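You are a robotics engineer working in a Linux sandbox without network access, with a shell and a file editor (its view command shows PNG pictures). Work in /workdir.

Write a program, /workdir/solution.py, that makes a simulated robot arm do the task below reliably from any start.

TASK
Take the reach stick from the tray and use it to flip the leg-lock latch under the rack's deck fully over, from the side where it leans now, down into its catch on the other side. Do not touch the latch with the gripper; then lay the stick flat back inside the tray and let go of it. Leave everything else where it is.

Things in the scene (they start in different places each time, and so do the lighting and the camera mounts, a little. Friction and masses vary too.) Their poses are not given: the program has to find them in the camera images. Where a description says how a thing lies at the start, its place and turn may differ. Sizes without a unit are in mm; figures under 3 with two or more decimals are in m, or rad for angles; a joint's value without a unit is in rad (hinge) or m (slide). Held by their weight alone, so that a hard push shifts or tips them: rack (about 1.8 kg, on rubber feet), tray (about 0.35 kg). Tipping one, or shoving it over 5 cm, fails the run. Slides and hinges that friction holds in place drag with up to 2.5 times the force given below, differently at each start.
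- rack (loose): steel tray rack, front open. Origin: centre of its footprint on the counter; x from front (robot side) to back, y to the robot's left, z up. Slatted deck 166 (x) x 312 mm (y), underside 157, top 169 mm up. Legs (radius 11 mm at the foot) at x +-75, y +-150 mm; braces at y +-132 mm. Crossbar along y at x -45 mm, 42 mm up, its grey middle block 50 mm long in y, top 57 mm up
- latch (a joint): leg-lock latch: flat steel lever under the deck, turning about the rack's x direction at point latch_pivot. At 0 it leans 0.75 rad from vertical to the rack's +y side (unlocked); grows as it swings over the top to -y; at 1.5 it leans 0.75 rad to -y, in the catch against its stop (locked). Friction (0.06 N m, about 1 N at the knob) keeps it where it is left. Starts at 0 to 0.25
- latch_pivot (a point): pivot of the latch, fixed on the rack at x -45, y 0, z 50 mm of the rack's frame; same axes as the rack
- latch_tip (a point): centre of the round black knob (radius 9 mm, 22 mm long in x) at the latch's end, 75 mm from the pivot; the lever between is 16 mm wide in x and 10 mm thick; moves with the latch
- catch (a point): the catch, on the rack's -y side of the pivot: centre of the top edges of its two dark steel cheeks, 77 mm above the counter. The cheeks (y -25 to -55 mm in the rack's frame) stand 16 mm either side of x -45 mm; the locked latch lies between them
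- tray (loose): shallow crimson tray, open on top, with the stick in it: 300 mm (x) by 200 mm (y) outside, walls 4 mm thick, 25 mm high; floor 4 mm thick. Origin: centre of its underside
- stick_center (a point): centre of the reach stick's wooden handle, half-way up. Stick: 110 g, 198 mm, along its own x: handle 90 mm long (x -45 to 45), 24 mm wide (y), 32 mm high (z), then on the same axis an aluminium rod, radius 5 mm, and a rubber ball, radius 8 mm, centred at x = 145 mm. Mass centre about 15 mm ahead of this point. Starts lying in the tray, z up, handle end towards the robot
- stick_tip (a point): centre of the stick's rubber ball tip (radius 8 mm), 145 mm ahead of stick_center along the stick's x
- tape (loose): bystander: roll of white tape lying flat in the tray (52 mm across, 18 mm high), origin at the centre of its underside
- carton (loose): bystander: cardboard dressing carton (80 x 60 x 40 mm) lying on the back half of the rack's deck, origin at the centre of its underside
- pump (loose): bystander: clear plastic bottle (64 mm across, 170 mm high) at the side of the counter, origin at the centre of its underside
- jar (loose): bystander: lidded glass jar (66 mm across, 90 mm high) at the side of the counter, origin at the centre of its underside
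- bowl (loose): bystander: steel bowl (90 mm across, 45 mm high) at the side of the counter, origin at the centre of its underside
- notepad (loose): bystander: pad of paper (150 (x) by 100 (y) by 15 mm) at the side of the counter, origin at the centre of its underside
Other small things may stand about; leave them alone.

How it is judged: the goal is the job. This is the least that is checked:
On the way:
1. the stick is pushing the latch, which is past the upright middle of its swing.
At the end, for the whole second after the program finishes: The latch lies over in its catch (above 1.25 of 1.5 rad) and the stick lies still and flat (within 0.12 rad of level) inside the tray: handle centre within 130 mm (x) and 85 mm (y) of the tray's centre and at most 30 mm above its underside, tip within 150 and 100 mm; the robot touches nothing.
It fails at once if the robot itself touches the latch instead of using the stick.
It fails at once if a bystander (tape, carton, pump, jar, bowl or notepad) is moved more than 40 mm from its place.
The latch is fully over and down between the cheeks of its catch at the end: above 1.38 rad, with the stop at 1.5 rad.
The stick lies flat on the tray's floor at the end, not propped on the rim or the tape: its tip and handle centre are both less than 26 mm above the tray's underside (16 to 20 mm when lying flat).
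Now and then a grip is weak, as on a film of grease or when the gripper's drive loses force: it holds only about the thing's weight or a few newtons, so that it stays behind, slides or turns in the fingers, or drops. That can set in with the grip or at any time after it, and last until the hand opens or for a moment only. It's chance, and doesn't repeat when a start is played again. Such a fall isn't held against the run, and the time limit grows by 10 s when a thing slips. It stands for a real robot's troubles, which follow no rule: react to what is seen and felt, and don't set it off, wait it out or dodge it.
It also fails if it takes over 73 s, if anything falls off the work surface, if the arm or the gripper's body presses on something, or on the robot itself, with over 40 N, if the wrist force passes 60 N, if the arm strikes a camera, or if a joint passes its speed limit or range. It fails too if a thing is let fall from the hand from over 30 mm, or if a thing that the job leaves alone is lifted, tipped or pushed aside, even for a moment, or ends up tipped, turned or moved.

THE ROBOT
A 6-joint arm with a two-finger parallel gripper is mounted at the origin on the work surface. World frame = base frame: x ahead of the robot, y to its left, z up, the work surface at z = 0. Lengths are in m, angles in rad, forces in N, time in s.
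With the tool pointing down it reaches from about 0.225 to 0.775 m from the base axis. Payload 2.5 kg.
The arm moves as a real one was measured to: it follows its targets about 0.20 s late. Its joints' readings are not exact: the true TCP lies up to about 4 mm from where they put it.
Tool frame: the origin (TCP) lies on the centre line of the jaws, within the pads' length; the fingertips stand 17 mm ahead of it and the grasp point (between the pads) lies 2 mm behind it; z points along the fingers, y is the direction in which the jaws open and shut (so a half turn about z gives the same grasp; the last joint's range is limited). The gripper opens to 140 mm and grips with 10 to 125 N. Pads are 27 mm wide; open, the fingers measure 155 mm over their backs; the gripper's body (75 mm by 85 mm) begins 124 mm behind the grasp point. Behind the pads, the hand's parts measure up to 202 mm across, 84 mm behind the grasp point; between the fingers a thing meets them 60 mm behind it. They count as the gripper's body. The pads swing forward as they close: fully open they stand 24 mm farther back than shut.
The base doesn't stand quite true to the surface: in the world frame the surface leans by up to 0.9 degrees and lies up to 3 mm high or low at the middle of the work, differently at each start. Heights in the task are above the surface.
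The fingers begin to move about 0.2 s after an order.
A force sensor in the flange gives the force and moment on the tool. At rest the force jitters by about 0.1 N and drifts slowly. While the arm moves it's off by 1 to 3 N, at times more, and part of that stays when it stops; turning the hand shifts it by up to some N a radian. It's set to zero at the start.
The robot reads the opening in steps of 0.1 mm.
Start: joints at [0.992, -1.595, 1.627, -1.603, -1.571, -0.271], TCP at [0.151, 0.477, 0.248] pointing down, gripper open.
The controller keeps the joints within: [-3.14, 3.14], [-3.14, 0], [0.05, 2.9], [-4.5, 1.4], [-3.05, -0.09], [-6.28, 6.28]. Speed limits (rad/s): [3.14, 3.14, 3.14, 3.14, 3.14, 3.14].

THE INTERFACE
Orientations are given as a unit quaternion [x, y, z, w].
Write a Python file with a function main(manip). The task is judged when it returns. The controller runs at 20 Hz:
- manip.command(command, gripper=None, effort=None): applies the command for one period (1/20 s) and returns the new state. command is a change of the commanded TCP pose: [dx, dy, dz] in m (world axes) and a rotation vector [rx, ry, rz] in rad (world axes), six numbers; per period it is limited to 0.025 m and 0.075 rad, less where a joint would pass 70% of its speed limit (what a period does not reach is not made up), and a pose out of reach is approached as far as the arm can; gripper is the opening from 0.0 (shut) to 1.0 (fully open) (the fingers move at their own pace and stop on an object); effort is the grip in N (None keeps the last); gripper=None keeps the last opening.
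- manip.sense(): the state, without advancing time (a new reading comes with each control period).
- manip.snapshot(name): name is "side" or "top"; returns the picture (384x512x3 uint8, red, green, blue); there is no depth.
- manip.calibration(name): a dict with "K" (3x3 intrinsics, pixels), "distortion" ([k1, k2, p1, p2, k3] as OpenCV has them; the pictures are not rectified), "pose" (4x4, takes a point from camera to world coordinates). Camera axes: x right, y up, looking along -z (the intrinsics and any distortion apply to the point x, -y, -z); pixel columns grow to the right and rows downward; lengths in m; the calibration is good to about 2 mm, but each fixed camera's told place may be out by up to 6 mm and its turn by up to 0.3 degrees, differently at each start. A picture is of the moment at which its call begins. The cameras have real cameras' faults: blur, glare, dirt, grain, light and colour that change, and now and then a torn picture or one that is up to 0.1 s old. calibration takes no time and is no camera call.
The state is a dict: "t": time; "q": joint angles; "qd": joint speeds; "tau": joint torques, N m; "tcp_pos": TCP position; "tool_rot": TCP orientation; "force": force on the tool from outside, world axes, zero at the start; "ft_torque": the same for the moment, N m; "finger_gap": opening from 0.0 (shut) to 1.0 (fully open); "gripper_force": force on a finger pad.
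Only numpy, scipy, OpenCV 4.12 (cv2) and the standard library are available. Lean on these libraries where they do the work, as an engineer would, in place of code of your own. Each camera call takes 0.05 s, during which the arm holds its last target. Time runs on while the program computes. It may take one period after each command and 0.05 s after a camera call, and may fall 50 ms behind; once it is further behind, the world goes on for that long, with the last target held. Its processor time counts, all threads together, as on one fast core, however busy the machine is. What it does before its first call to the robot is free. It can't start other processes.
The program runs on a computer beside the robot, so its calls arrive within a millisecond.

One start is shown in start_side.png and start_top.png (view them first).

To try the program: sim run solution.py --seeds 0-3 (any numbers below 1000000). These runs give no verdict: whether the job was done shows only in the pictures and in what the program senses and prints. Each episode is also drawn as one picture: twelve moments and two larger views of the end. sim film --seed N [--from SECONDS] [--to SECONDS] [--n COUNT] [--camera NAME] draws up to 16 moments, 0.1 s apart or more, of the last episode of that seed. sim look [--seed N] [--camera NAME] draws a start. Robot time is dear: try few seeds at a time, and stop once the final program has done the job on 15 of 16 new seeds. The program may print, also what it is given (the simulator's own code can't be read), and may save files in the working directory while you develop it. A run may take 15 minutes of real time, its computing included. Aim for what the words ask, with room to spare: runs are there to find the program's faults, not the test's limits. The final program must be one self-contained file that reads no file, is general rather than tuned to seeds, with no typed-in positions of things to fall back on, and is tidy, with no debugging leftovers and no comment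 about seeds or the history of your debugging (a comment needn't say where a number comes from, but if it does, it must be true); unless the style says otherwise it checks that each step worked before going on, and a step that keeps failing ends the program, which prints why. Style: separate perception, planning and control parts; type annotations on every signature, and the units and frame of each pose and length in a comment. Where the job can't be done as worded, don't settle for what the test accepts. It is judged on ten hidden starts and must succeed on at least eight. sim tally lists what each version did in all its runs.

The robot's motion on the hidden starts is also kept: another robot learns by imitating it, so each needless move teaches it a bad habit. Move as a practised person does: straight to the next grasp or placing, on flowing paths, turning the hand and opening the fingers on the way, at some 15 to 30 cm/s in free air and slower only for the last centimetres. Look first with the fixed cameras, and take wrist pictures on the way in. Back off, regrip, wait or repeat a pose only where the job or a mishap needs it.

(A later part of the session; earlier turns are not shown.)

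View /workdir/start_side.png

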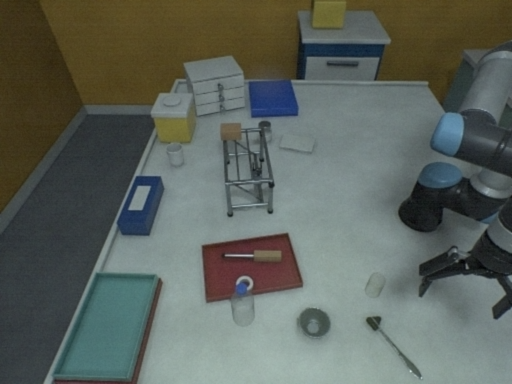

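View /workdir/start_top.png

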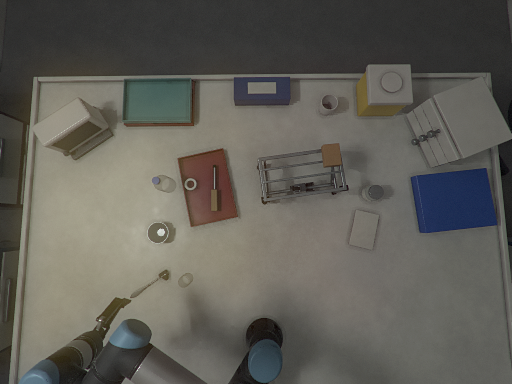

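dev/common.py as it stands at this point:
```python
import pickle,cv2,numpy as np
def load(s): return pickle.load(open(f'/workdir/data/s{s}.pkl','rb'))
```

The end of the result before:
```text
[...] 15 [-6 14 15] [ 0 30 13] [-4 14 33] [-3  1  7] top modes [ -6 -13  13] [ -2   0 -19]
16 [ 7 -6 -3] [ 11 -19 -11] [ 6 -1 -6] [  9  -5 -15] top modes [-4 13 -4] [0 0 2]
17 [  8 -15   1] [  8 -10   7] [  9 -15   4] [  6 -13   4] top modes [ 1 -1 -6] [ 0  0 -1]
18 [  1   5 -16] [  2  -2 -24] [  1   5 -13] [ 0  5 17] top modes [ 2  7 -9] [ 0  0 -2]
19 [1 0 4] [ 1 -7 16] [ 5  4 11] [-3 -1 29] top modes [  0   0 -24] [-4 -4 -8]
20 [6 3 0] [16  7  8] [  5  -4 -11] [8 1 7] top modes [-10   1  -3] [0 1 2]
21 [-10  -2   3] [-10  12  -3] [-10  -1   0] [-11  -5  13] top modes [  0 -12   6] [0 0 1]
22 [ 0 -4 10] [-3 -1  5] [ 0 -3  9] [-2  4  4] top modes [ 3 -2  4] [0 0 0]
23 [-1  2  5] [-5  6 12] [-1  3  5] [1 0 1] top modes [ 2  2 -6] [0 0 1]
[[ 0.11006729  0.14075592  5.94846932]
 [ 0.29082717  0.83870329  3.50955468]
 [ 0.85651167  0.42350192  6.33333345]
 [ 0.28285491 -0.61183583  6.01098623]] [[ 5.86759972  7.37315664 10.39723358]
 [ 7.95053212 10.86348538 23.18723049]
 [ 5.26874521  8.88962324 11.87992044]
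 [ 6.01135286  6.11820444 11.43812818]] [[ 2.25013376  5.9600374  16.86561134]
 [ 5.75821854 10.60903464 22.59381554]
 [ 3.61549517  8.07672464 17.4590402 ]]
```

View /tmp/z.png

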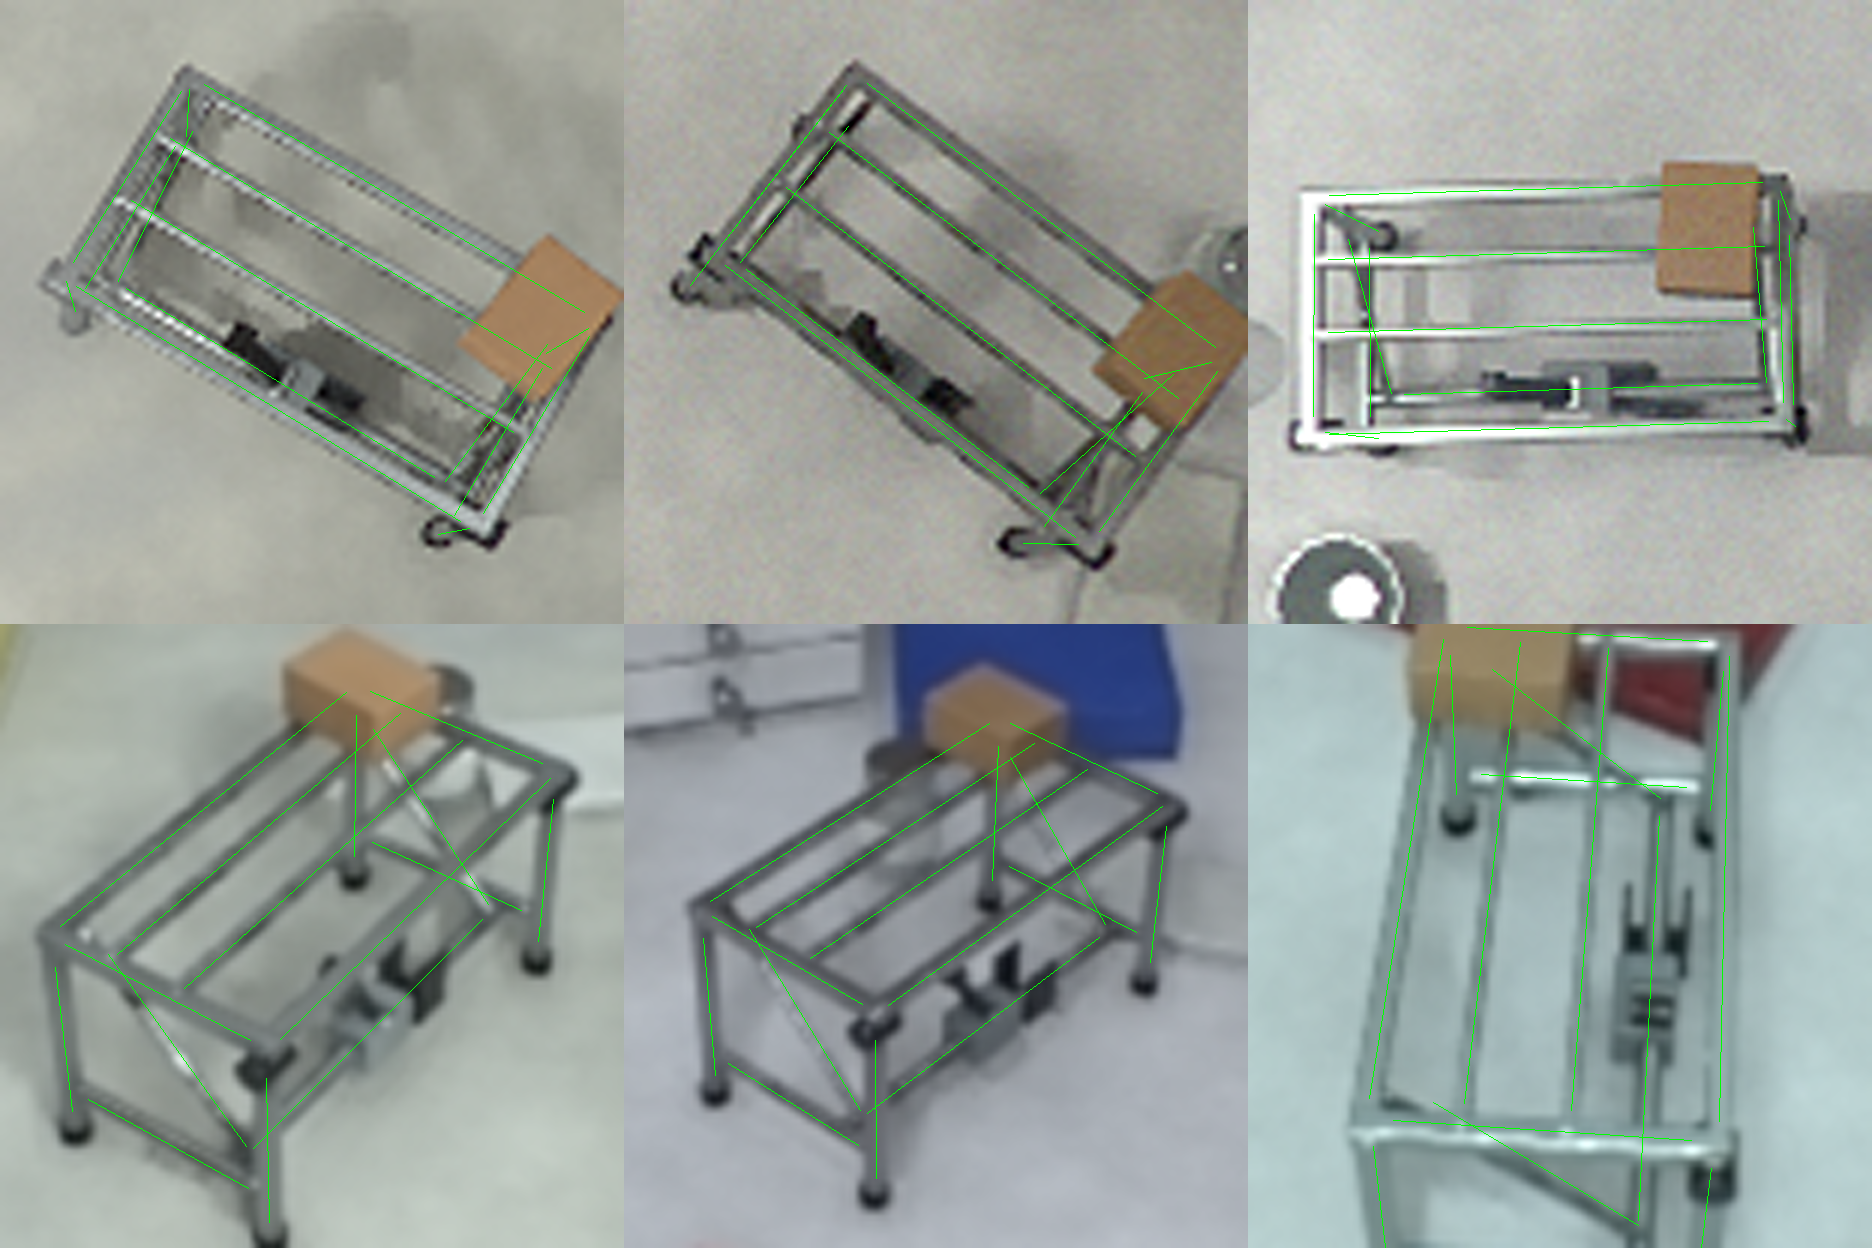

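```bash
cd /workdir; cat > dev/part_head.py <<'E'
"""Flip a rack's leg-lock latch with a reach stick, then lay the stick back in its tray.

Conventions: lengths in m, angles in rad, forces in N, times in s. The world frame is the
robot's base frame. A "pose" is the vector (x, y, z, yaw, pitch) in the world frame unless its
comment says otherwise; positive pitch dips the pose's x axis. A "frame" is the same as a
4x4 matrix. The hand's pose has its origin at the TCP, its z axis up along the fingers and its
y axis along the jaws' travel, so a hand pointing down has pitch 0.
"""
from __future__ import annotations

from dataclasses import dataclass
from itertools import product
from typing import Any, Callable, Sequence

import cv2
import numpy as np
from scipy.interpolate import BSpline
from scipy.spatial import ConvexHull
from scipy.spatial.transform import Rotation

Array = np.ndarray
Vector = Sequence[float] | Array

# ======================================================================================
# The things' shapes, each in its own frame (m, rad)
# ======================================================================================

TRAY_HALF = np.array([0.150, 0.100])
TRAY_HEIGHT = 0.025
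TRAY_WALL = 0.004  # also the thickness of its floor
TAPE_RADIUS, TAPE_HEIGHT = 0.026, 0.018
PUMP_RADIUS, PUMP_HEIGHT = 0.032, 0.170

HANDLE_HALF = np.array([0.045, 0.012, 0.016])
ROD_RADIUS, BALL_RADIUS = 0.005, 0.008
TIP_X = 0.145  # centre of the ball
BALANCE_X = 0.015  # mass centre

RACK_HALF = np.array([0.086, 0.162])  # footprint, feet included
DECK_TOP, CARTON_TOP = 0.169, 0.209
PIVOT = np.array([-0.045, 0.0, 0.050])
LATCH_LEAN, LATCH_STOP = 0.75, 1.5  # lean from upright at angle 0; angle at the stop
KNOB_ARM, KNOB_RADIUS, KNOB_HALF_LENGTH = 0.075, 0.009, 0.011
LEVER_HALF_THICKNESS = 0.005
DECK_BARS_X = (-0.077, -0.012, 0.035, 0.077)  # rails and slats, measured in pictures
DECK_BARS_Z = 0.164
RACK_FEET = [(x, y) for x in (-0.075, 0.075) for y in (-0.150, 0.150)]
RACK_BARS = (  # (one end, other end, radius)
    [((x, -0.14, DECK_BARS_Z), (x, 0.14, DECK_BARS_Z), radius)
     for x, radius in zip(DECK_BARS_X, (0.006, 0.004, 0.004, 0.006))]
    + [((-0.065, y, z), (0.065, y, z), radius)
       for y in (-0.15, 0.15) for z, radius in ((DECK_BARS_Z, 0.0065), (0.040, 0.0045))]
    + [((x, y, 0.02), (x, y, 0.14), 0.008) for x, y in RACK_FEET]
    + [((-0.041, y, 0.05), (0.060, y, 0.15), 0.004) for y in (-0.132, 0.132)]
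    + [((-0.045, -0.125, 0.042), (-0.045, 0.125, 0.042), 0.006)]
)


class StepFailed(Exception):
    """A step cannot be done; the message says why."""


# ======================================================================================
# Geometry and search, shared by perception and planning
# ======================================================================================

def frames(poses: Vector) -> Array:
    """Frames (..., 4, 4) of poses (..., 5)."""
    poses = np.asarray(poses, float)
    flat = poses.reshape(-1, 5)
    out = np.tile(np.eye(4), (len(flat), 1, 1))
    cos_yaw, cos_pitch = np.cos(flat[:, 3:]).T
    sin_yaw, sin_pitch = np.sin(flat[:, 3:]).T
    out[:, :3, 0] = np.column_stack([cos_yaw * cos_pitch, sin_yaw * cos_pitch, -sin_pitch])
    out[:, :2, 1] = np.column_stack([-sin_yaw, cos_yaw])
    out[:, :3, 2] = np.column_stack([cos_yaw * sin_pitch, sin_yaw * sin_pitch, cos_pitch])
    out[:, :3, 3] = flat[:, :3]
    return out.reshape(poses.shape[:-1] + (4, 4))


def to_world(pose: Vector, points: Vector) -> Array:
    """Points (m) given in the frame of `pose`, in the world frame."""
    frame = frames(pose)
    return np.asarray(points) @ frame[:3, :3].T + frame[:3, 3]


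def to_local(pose: Vector, points: Vector) -> Array:
    """World points (m) in the frame of `pose`."""
    frame = frames(pose)
    return (np.asarray(points) - frame[:3, 3]) @ frame[:3, :3]


def wrap(angle: float, period: float = 2 * np.pi) -> float:
    """The equivalent angle (rad) nearest to zero."""
    return (angle + period / 2) % period - period / 2


def maximise(score: Callable[[Array], Array], centre: Vector, span: Vector,
             count: int = 200, rounds: int = 8) -> tuple[Array, float]:
    """Best vector near centre +- span and its score; `score` rates a whole batch at a time.

    Sampling that closes in on the best candidates copes with the side peaks of thin bars,
    at a fixed cost in time.
    """
    rng = np.random.default_rng(0)
    centre, span = np.asarray(centre, float), np.asarray(span, float)
    pool = np.vstack([centre, centre + span * rng.uniform(-1, 1, (5 * count, len(centre)))])
    scores = score(pool)
    for level in range(rounds):
        best = np.argsort(-scores)[:max(3, 20 - 3 * level)]
        spread = 0.15 * 0.68 ** level * span
        fresh = rng.normal(pool[rng.choice(best, count)], spread)
        fresh = np.clip(fresh, centre - span, centre + span)
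        pool, scores = np.vstack([pool[best], fresh]), np.append(scores[best], score(fresh))
    return pool[scores.argmax()], float(scores.max())


E
cat > dev/part_perc.py <<'E'
# ======================================================================================
# Perception: shapes are fitted to the pictures by the contrast across their outlines
# ======================================================================================

EDGE_REACH = 0.0025  # m, how far to either side of an outline the contrast is read
SEARCH_AREA = (0.15, 0.90, -0.60, 0.60)  # m, world x and y limits of the reachable counter


class Camera:
    """A fixed camera's pinhole model, valid for its rectified pictures."""

    def __init__(self, calibration: dict[str, Any]) -> None:
        self.intrinsics = np.asarray(calibration["K"], float)
        # OpenCV camera axes to world (m)
        self.frame = np.asarray(calibration["pose"], float) @ np.diag([1.0, -1.0, -1.0, 1.0])
        self.maps = cv2.initUndistortRectifyMap(
            self.intrinsics, np.asarray(calibration["distortion"], float), None,
            self.intrinsics, (512, 384), cv2.CV_32FC1)

    @property
    def eye(self) -> Array:
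        """The camera's place (m, world)."""
        return self.frame[:3, 3]

    @property
    def projection(self) -> Array:
        """3x4 matrix from world points (m) to pixels."""
        return self.intrinsics @ np.linalg.inv(self.frame)[:3]


class View:
    """A rectified picture, split into channels that are relative to the counter's colour."""

    def __init__(self, camera: Camera, pictures: Sequence[Array]) -> None:
        self.camera = camera
        picture = pictures[0]
        if len(pictures) == 3:  # their median drops a torn picture
            a, b, c = pictures
            picture = np.maximum(np.minimum(a, b), np.minimum(np.maximum(a, b), c))
        picture = cv2.remap(picture, *camera.maps, cv2.INTER_CUBIC)
        counter = np.median(picture[100:300:4, 130:400:4].reshape(-1, 3), axis=0)
        red, green, blue = (cv2.GaussianBlur(plane.astype(np.float32), (3, 3), 0.5) / float(level)
                            for plane, level in zip(cv2.split(picture), counter))
        grey = (red + green + blue) / 3
        self.channels = {
            "dark": -np.log(grey + 0.1),
            "white": np.minimum(green, blue),
            "crimson": red - green,
            "wood": (np.minimum(green, red) - blue) / (grey + 0.4),
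            "blue": (blue - red) / (grey + 0.4),
        }

    def sample(self, channel: str, poses: Array, points: Array) -> Array:
        """Values (n, m) at m points (m, own frame) of a thing put in each of n poses."""
        matrices = (self.camera.projection @ frames(poses)).astype(np.float32)
        homogeneous = np.vstack([points.T, np.ones(len(points))]).astype(np.float32)
        u, v, w = matrices.transpose(1, 0, 2) @ homogeneous
        return cv2.remap(self.channels[channel], u / w, v / w, cv2.INTER_LINEAR,
                         borderMode=cv2.BORDER_REPLICATE)

    def plan(self, channel: str, height: float, cell: float) -> Array:
        """Map of the search area at `height` (m) in cells of `cell` (m); x along the rows."""
        x0, x1, y0, y1 = SEARCH_AREA
        to_plane = np.array([[cell, 0, x0], [0, cell, y0], [0, 0, height], [0, 0, 1]])
        return cv2.warpPerspective(
            self.channels[channel], self.camera.projection @ to_plane,
            (round((x1 - x0) / cell), round((y1 - y0) / cell)),
            flags=cv2.INTER_LINEAR | cv2.WARP_INVERSE_MAP, borderMode=cv2.BORDER_REPLICATE)

    def blobs(self, channel: str, level: float, height: float) -> list[tuple[Array, Array]]:
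        """Patches above `level`, taken to lie at `height` (m), as (pose, length and width in m)."""
        cell = 0.003
        mask = cv2.GaussianBlur(self.plan(channel, height, cell), (0, 0), 1.0) > level
        contours, _ = cv2.findContours(mask.astype(np.uint8), cv2.RETR_EXTERNAL,
                                       cv2.CHAIN_APPROX_SIMPLE)
        found = []
        for centre, size, degrees in map(cv2.minAreaRect, contours):
            yaw = wrap(np.radians(degrees + 90 * (size[0] < size[1])), np.pi)
            place = np.array(SEARCH_AREA[::2]) + cell * np.array(centre)
            found.append((np.array([*place, height, yaw, 0.0]), cell * (np.sort(size)[::-1] + 1)))
        return found


def box_corners(centre: Vector, half: Vector) -> Array:
    """Corners of a box (m)."""
    return np.asarray(centre) + np.asarray(half) * np.array(list(product((-1, 1), repeat=3)))


def cylinder_rims(centre: Vector, radius: float, half_length: float, axis: int) -> Array:
    """Points (m) on both rims of a cylinder along coordinate axis number `axis`."""
    rims = [(end, radius * np.cos(angle), radius * np.sin(angle))
            for end in (-half_length, half_length) for angle in np.arange(12) * np.pi / 6]
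    return np.asarray(centre) + np.roll(rims, axis, axis=1)


def outline_probes(corners: Array, eye: Array, count: int) -> Array:
    """Points just inside, then just outside a convex part's outline (m, the part's frame)."""
    rays = corners - eye
    axes = np.linalg.svd(rays.mean(axis=0)[None])[2]
    seen = (rays @ axes[1:].T) / (rays @ axes[0])[:, None]
    loop = ConvexHull(seen).vertices
    loop = np.append(loop, loop[0])
    run = np.append(0, np.cumsum(np.linalg.norm(np.diff(seen[loop], axis=0), axis=1)))
    at = (np.arange(count) + 0.5) / count * run[-1]
    points = np.column_stack([np.interp(at, run, column) for column in corners[loop].T])
    normals = np.cross(np.diff(corners[loop], axis=0)[np.searchsorted(run, at) - 1], points - eye)
    normals /= np.linalg.norm(normals, axis=1, keepdims=True)
    normals *= np.sign(np.sum(normals * (points - corners.mean(axis=0)), axis=1, keepdims=True))
    return np.vstack([points - EDGE_REACH * normals, points + EDGE_REACH * normals])


def bar_probes(bars: Sequence[tuple[Vector, Vector, float]], eye: Array, piece: float) -> Array:
    """Like outline_probes, for both flanks of round bars, with 4 points per `piece` (m)."""
    inside, outside = [], []
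    for start, end, radius in bars:
        axis = np.subtract(end, start)
        count = 4 * max(1, round(np.linalg.norm(axis) / piece))
        points = start + np.outer((np.arange(count) + 0.5) / count, axis)
        normals = np.cross(axis, points - eye)
        normals /= np.linalg.norm(normals, axis=1, keepdims=True)
        for side in (-normals, normals):
            inside.append(points + (radius - EDGE_REACH) * side)
            outside.append(points + (radius + EDGE_REACH) * side)
    return np.vstack(inside + outside)


def contrast(view: View, channel: str, poses: Array, probes: Array) -> Array:
    """Inside minus outside, for each pose and each run of 4 probes."""
    inside, outside = np.hsplit(view.sample(channel, poses, probes), 2)
    step = inside - outside
    return (step[:, 0::4] + step[:, 1::4] + step[:, 2::4] + step[:, 3::4]) / 4


def patch_score(view: View, channel: str, poses: Array, probes: Array, scale: float) -> Array:
    """Evidence for a part that stands out in `channel`; contrast above `scale` counts less."""
    return np.arcsinh(contrast(view, channel, poses, probes) / scale).mean(axis=1)


def bar_score(view: View, poses: Array, probes: Array) -> Array:
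    """Evidence for shiny bars, which may be lighter or darker than what lies behind them."""
    return np.log1p((contrast(view, "dark", poses, probes) / 0.05) ** 2).mean(axis=1)


def fit_tray(view: View, guess: Array) -> Array:
    """The tray's pose as one camera sees it, near the pose `guess`."""
    corners = box_corners((0, 0, TRAY_HEIGHT / 2), (*TRAY_HALF, TRAY_HEIGHT / 2))
    probes = outline_probes(corners, to_local(guess, view.camera.eye), 128)
    return maximise(lambda poses: patch_score(view, "crimson", poses, probes, 0.05),
                    guess, (0.025, 0.025, 0, 0.06, 0), count=120)[0]


def find_tray(top: View) -> Array:
    """The tray's rough pose."""
    for level in (0.15, 0.08, 0.25):
        for pose, size in top.blobs("crimson", level, TRAY_HEIGHT):
            if np.all(np.abs(size - 2 * TRAY_HALF) < 0.03):
                return pose * (1, 1, 0, 1, 1)
    raise StepFailed("the tray is not to be seen")


def align_cameras(views: Sequence[View], tray: Array) -> Array:
    """Shift the cameras so that they agree on the tray, halving their errors; gives its pose."""
    seen = np.array([fit_tray(view, tray) for view in views])
    for view, pose in zip(views, seen):
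        view.camera.frame[:2, 3] += seen.mean(axis=0)[:2] - pose[:2]
    return np.append(seen.mean(axis=0)[:3], seen[0, 3:])


def find_tape(top: View, tray: Array) -> Array:
    """Centre of the tape's top face (m, world)."""
    angles = np.arange(16) * np.pi / 8
    ring = np.column_stack([np.cos(angles), np.sin(angles), np.zeros(16)])

    def score(places: Array) -> Array:
        poses = np.pad(to_world(tray, places), ((0, 0), (0, 2)))
        band, hole = (top.sample("white", poses, TAPE_RADIUS * share * ring) for share in (0.8, 0.3))
        return band.mean(axis=1) - band.std(axis=1) - hole.mean(axis=1)

    place, found = maximise(score, (0, 0, TRAY_WALL + TAPE_HEIGHT),
                            (*(TRAY_HALF - TAPE_RADIUS), 0), count=500)
    if found < 0.1:
        raise StepFailed("the tape is not to be seen in the tray")
    return to_world(tray, place)


def find_pumps(top: View) -> list[Array]:
    """Places (m, world x and y) of whatever looks like the tall bottle's blue cap."""
    return [pose[:2] for pose, size in top.blobs("blue", 0.2, PUMP_HEIGHT - 0.01)
            if size[1] > 0.015 and size[0] < 0.05]


def find_deck(top: View) -> Array:
    """The rack's rough pose, from the edges of its deck; its open front faces the robot."""
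    cell = 0.005
    plan = cv2.GaussianBlur(top.plan("dark", DECK_BARS_Z, cell), (0, 0), 0.5)
    gx, gy = cv2.Sobel(plan, cv2.CV_32F, 1, 0), cv2.Sobel(plan, cv2.CV_32F, 0, 1)
    power = gx * gx + gy * gy
    power += 9 * np.median(power)
    # Edge direction as a doubled angle, so that both flanks of a bar count alike.
    cos2, sin2 = (cv2.GaussianBlur(part / power, (0, 0), 0.9)
                  for part in (gx * gx - gy * gy, 2 * gx * gy))
    size = 2 * (max(plan.shape),)
    length, width = round(0.30 / cell), round(0.15 / cell)
    candidates = []
    for yaw in np.arange(-1.2, 1.21, 0.06):
        turn = cv2.getRotationMatrix2D((plan.shape[1] / 2, plan.shape[0] / 2), np.degrees(yaw), 1)
        turn[:, 2] += (np.array(size) - plan.shape[::-1]) / 2
        across = cv2.warpAffine(cv2.addWeighted(cos2, np.cos(2 * yaw), sin2, np.sin(2 * yaw), 0),
                                turn, size)
        rails, ends = cv2.blur(across, (1, length + 1)), -cv2.blur(across, (width + 1, 1))
        score = (sum(np.roll(rails, -round(x / cell), axis=1) for x in DECK_BARS_X)
                 + sum(np.roll(ends, side * width, axis=0) for side in (-1, 1)))
        _, best, _, where = cv2.minMaxLoc(score)
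        place = SEARCH_AREA[::2] + cell * (cv2.invertAffineTransform(turn) @ (*where, 1))
        candidates.append((best, *place, 0.0, yaw, 0.0))
    return np.array(max(candidates)[1:])


def find_rack(views: Sequence[View]) -> Array:
    """The rack's pose, fitted to both views at once."""
    def fit(guess: Array, span: Vector) -> tuple[Array, float]:
        eyes = [to_local(guess, view.camera.eye) for view in views]
        bars = [bar_probes(RACK_BARS, eye, 0.06) for eye in eyes]
        feet = [np.array([(x, y, 0.0) + 0.007 * (eye * (1, 1, 0)) / np.hypot(*eye[:2])
                          for x, y in RACK_FEET]) for eye in eyes]

        def score(poses: Array) -> Array:
            return sum(bar_score(view, poses, probes)
                       + 0.5 * view.sample("dark", poses, toes).mean(axis=1)
                       for view, probes, toes in zip(views, bars, feet))

        return maximise(score, guess, span, count=200)

    rough, _ = fit(find_deck(views[0]), (0.015, 0.025, 0, 0.06, 0))
    pose, found = fit(rough, (0.006, 0.010, 0.008, 0.02, 0))
    if found < 2.0:
        raise StepFailed("the rack is not to be seen")
    return pose


def stick_scorer(views: Sequence[View], guess: Array, half: Array) -> Callable[[Array], Array]:
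    """Rates poses of the stick near `guess`; `half` is half the handle's size (m) as it lies."""
    rod = [((half[0] + 0.005, 0, 0), (TIP_X - BALL_RADIUS - 0.003, 0, 0), ROD_RADIUS)]
    ball = (TIP_X, 0, 0) + BALL_RADIUS * Rotation.create_group("I").apply((0.6, 0.48, 0.64))
    eyes = [to_local(guess, view.camera.eye) for view in views]
    parts = [(outline_probes(box_corners((0, 0, 0), half), eye, 48), bar_probes(rod, eye, 0.03),
              outline_probes(ball, eye, 16)) for eye in eyes]

    def score(poses: Array) -> Array:
        return sum(patch_score(view, "wood", poses, handle, 0.03)
                   + 0.3 * bar_score(view, poses, shaft)
                   + 0.5 * patch_score(view, "dark", poses, tip, 0.1)
                   for view, (handle, shaft, tip) in zip(views, parts))

    return score


def find_stick(views: Sequence[View], rack: Array) -> Array:
    fits = []
    for pose, size in views[0].blobs("wood", 0.08, 0.03):
        if 0.05 < size[0] < 0.12 and 0.015 < size[1] < 0.055:
            for turn in (0, np.pi):
                guess = np.array([*pose[:2], 0.02, wrap(pose[3] + turn), 0])
                fits.append(maximise(stick_scorer(views, guess, HANDLE_HALF), guess,
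                                     (0.012, 0.012, 0.0, 0.12, 0), count=100))
    return sorted(fits,key=lambda f:-f[1])
E
cat dev/part_head.py dev/part_perc.py > dev/sol0.py
cat > dev/t0.py <<'E'
from common import *
import time,sol0 as S
cv2.setNumThreads(1); np.set_printoptions(suppress=True,linewidth=200)
tiles=[];tiles2=[]
for s in range(24):
    d=load(s); cams=[S.Camera(d['cal'][n]) for n in('top','side')]
    t=[time.process_time()]; k=lambda:t.append(time.process_time())
    V=[S.View(c,d[n]) for c,n in zip(cams,('top','side'))];k()
    tray=S.align_cameras(V,S.find_tray(V[0]));k()
    tape=S.find_tape(V[0],tray); pumps=S.find_pumps(V[0]);k()
    dk=S.find_deck(V[0]);k()
    rack=S.find_rack(V);k()
    st=S.find_stick(V,rack);k()
    one=[S.maximise(S.stick_scorer([v],st[0][0],S.HANDLE_HALF),st[0][0],(.008,.008,0,.06,0))[0]-st[0][0] for v in V]
    print(s,'rack',rack.round(3),((dk-rack)*1e3).round()[[0,1,3]],'sc',[round(f[1],2) for f in st],'cams',((one[1]-one[0])*1e3).round(1)[[0,1,3]],'tape',(S.to_local(st[0][0],tape)*1e3).round()[:2],'inTray',(S.to_local(tray,st[0][0][:3])*1e3).round()[:2],'inRack',(S.to_local(rack,st[0][0][:3])*1e3).round()[:2],np.round(pumps,2).tolist(),np.diff(t).round(2) if s==3 else '')
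    for n,c,T in zip(('top','side'),cams,(tiles,tiles2)):
        im=cv2.remap(d[n][0],*c.maps,cv2.INTER_CUBIC); pr=lambda p:(lambda h:h[...,:2]/h[...,2:])(np.asarray(p)@c.projection[:,:3].T+c.projection[:,3])
        o=(pr(S.to_world(rack,(0,0,.09)))-55).astype(int); Z=3
        v=cv2.resize(np.clip(im[o[1]:o[1]+110,o[0]:o[0]+110,::-1]/np.percentile(im,70)*170,0,255).astype(np.uint8),None,fx=Z,fy=Z,interpolation=cv2.INTER_CUBIC)
        for a,b,_ in S.RACK_BARS[:12]:
            u=((pr(S.to_world(rack,[a,b]))-o+.5)*Z-.5)*16
            cv2.line(v,tuple(u[0].astype(int)),tuple(u[1].astype(int)),(0,255,0),1,cv2.LINE_AA,4)
        T.append(v)
for T,f in((tiles,'z'),(tiles2,'z2')): cv2.imwrite(f'/tmp/{f}.png',np.vstack([np.hstack(T[i:i+6]) for i in range(0,24,6)]))
E
cd dev; OPENBLAS_NUM_THREADS=1 python3 t0.py
```

View /tmp/z.png

View /tmp/z2.png

```text
0 rack [ 0.642 -0.118 -0.008 -0.539  0.   ] [ 2.  6. -1.] sc [7.18, 2.93] cams [ 0.7  1.9 12.7] tape [68. 80.] inTray [-58.  -5.] inRack [-274.  301.] [[0.89, 0.5], [0.58, 0.46], [0.89, 0.41]] 
1 rack [ 0.606  0.219 -0.008  0.593  0.   ] [-3.  4.  7.] sc [5.75, 3.33] cams [ 4.2  0.9 41.3] tape [77. 71.] inTray [-63.  20.] inRack [-212. -195.] [[0.61, 0.47]] 
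2 rack [ 0.603 -0.282 -0.005 -0.654  0.   ] [-6. -1. -6.] sc [7.87, 3.5] cams [-2.5 -0.2 19.3] tape [74. 82.] inTray [-48. -11.] inRack [-254.  307.] [[0.62, 0.46]] 
3 rack [0.705 0.133 0.006 0.263 0.   ] [ -1.  -2. -23.] sc [7.46, 2.93] cams [-0.6 -6.8 56.6] tape [114.  76.] inTray [-85.  -9.] inRack [-239. -281.] [] [0.02 0.02 0.01 0.05 0.15 0.04]
4 rack [ 0.671 -0.216  0.005 -0.439  0.   ] [-2. -2. 19.] sc [7.51, 3.16] cams [ 0.1 -5.6 40.2] tape [102.  60.] inTray [-72.   7.] inRack [-213.  333.] [[0.65, 0.5]] 
5 rack [ 0.655  0.185  0.008 -0.338  0.   ] [  7.   9. -22.] sc [6.41, 3.08] cams [-3.3 -5.8 41.8] tape [72. 76.] inTray [-59.  18.] inRack [  68. -354.] [[0.55, 0.5]] 
6 rack [ 0.64  -0.211  0.003 -0.181  0.   ] [-1. -3.  1.] sc [7.43, 3.27] cams [ 0.  -0.9 35.9] tape [ 99. 106.] inTray [-60. -46.] inRack [-136.  288.] [[0.6, 0.47]] 
7 rack [ 0.649  0.169 -0.002 -0.501  0.   ] [-5. -5. 21.] sc [5.27, 2.85] cams [ 6.9  3.9 52.8] tape [119.  63.] inTray [-71. -26.] inRack [ 134. -336.] [[0.59, 0.42]] 
8 rack [ 0.617 -0.273  0.004 -0.097  0.   ] [ -4.  -4. -23.] sc [6.86, 2.98] cams [ 1.3  2.2 28.2] tape [92. 84.] inTray [-74. -12.] inRack [-24. 389.] [[0.59, 0.46]] 
9 rack [0.674 0.261 0.002 0.163 0.   ] [ 0.  5. 17.] sc [7.28, 3.05] cams [ 3.5 -1.6 20.7] tape [121.  73.] inTray [-76. -24.] inRack [-165. -417.] [[0.59, 0.5]] 
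10 rack [ 0.651 -0.266 -0.002 -0.292  0.   ] [-2. -8. -8.] sc [7.23, 3.37] cams [ 1.1 -3.9 62.5] tape [76. 79.] inTray [-60.   7.] inRack [-156.  313.] [[0.6, 0.41]] 
11 rack [ 0.554 -0.304  0.002 -0.226  0.   ] [ -1.  -1. -14.] sc [6.26, 3.0] cams [-0.  -2.2 43.1] tape [109.  84.] inTray [-68. -40.] inRack [-95. 371.] [[0.59, 0.43]] 
12 rack [0.608 0.291 0.001 0.353 0.   ] [  4. -12.   7.] sc [5.95, 2.72] cams [-0.9 10.5  1.4] tape [92. 86.] inTray [-67. -23.] inRack [-120. -345.] [[0.73, 0.47]] 
13 rack [ 0.605  0.224 -0.002  0.012  0.   ] [  0.  -4. -12.] sc [6.27, 3.18] cams [-4.   3.5 39.3] tape [ 82. 104.] inTray [-69. -26.] inRack [ -49. -367.] [] 
14 rack [ 0.656 -0.239 -0.006 -0.228  0.   ] [ -5.  -3. -12.] sc [7.39, 3.18] cams [-0.7  2.  18.1] tape [85. 86.] inTray [-69. -18.] inRack [-148.  363.] [[0.58, 0.48]] 
15 rack [ 0.648 -0.247 -0.001 -0.345  0.   ] [ -5.  -6. -15.] sc [7.68, 3.01] cams [-0.6 -2.1 30.9] tape [101.  90.] inTray [-67. -27.] inRack [-154.  249.] [[0.65, 0.45]] 
16 rack [0.595 0.274 0.002 0.31  0.   ] [  1.   5. -10.] sc [7.07, 2.71] cams [ 1.2 -7.1 46.2] tape [ 88. 105.] inTray [-55. -40.] inRack [-186. -383.] [[0.54, 0.49]] 
17 rack [ 0.677 -0.182  0.002 -0.018  0.   ] [ -3. -12. -42.] sc [7.68, 3.32] cams [ 1.4 -0.7  3.5] tape [55. 69.] inTray [-15.  -5.] inRack [-149.  311.] [[0.58, 0.47]] 
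18 rack [ 0.595  0.148  0.003 -0.433  0.   ] [ -1.   7. -47.] sc [5.41, 3.56] cams [ 2.2 -6.1 56.7] tape [117.  88.] inTray [-59. -56.] inRack [  42. -375.] [[0.61, 0.43]] 
19 rack [ 0.569  0.211  0.008 -0.527  0.   ] [ -6.  -0. -13.] sc [6.37, 2.64] cams [ 2.2 -8.5 33.8] tape [88. 61.] inTray [-62.   7.] inRack [ 227. -274.] [[0.6, 0.5]] 
20 rack [ 0.633  0.145 -0.002 -0.147  0.   ] [ -6.  -1. -33.] sc [5.94, 3.23] cams [-4.2 -0.8 29.9] tape [86. 61.] inTray [-44. -17.] inRack [ -27. -407.] [[0.59, 0.48]] 
21 rack [ 0.696 -0.242 -0.003 -0.118  0.   ] [ 0. -5. -2.] sc [6.84, 3.24] cams [-0.2  0.4 39.4] tape [94. 67.] inTray [-49. -22.] inRack [-203.  319.] [[0.62, 0.46]] 
22 rack [0.64  0.243 0.008 0.272 0.   ] [ -2.  -9. -32.] sc [7.12, 3.15] cams [ 3.2 -5.4 44.8] tape [98. 74.] inTray [-42. -36.] inRack [-180. -419.] [[0.57, 0.45]] 
23 rack [ 0.631  0.243  0.002 -0.273  0.   ] [ 6.  3. 33.] sc [6.7, 3.3] cams [ 1.6 -5.6 54.8] tape [118.  75.] inTray [-85.  -7.] inRack [  90. -408.] [[0.88, 0.51], [0.65, 0.48]]
```

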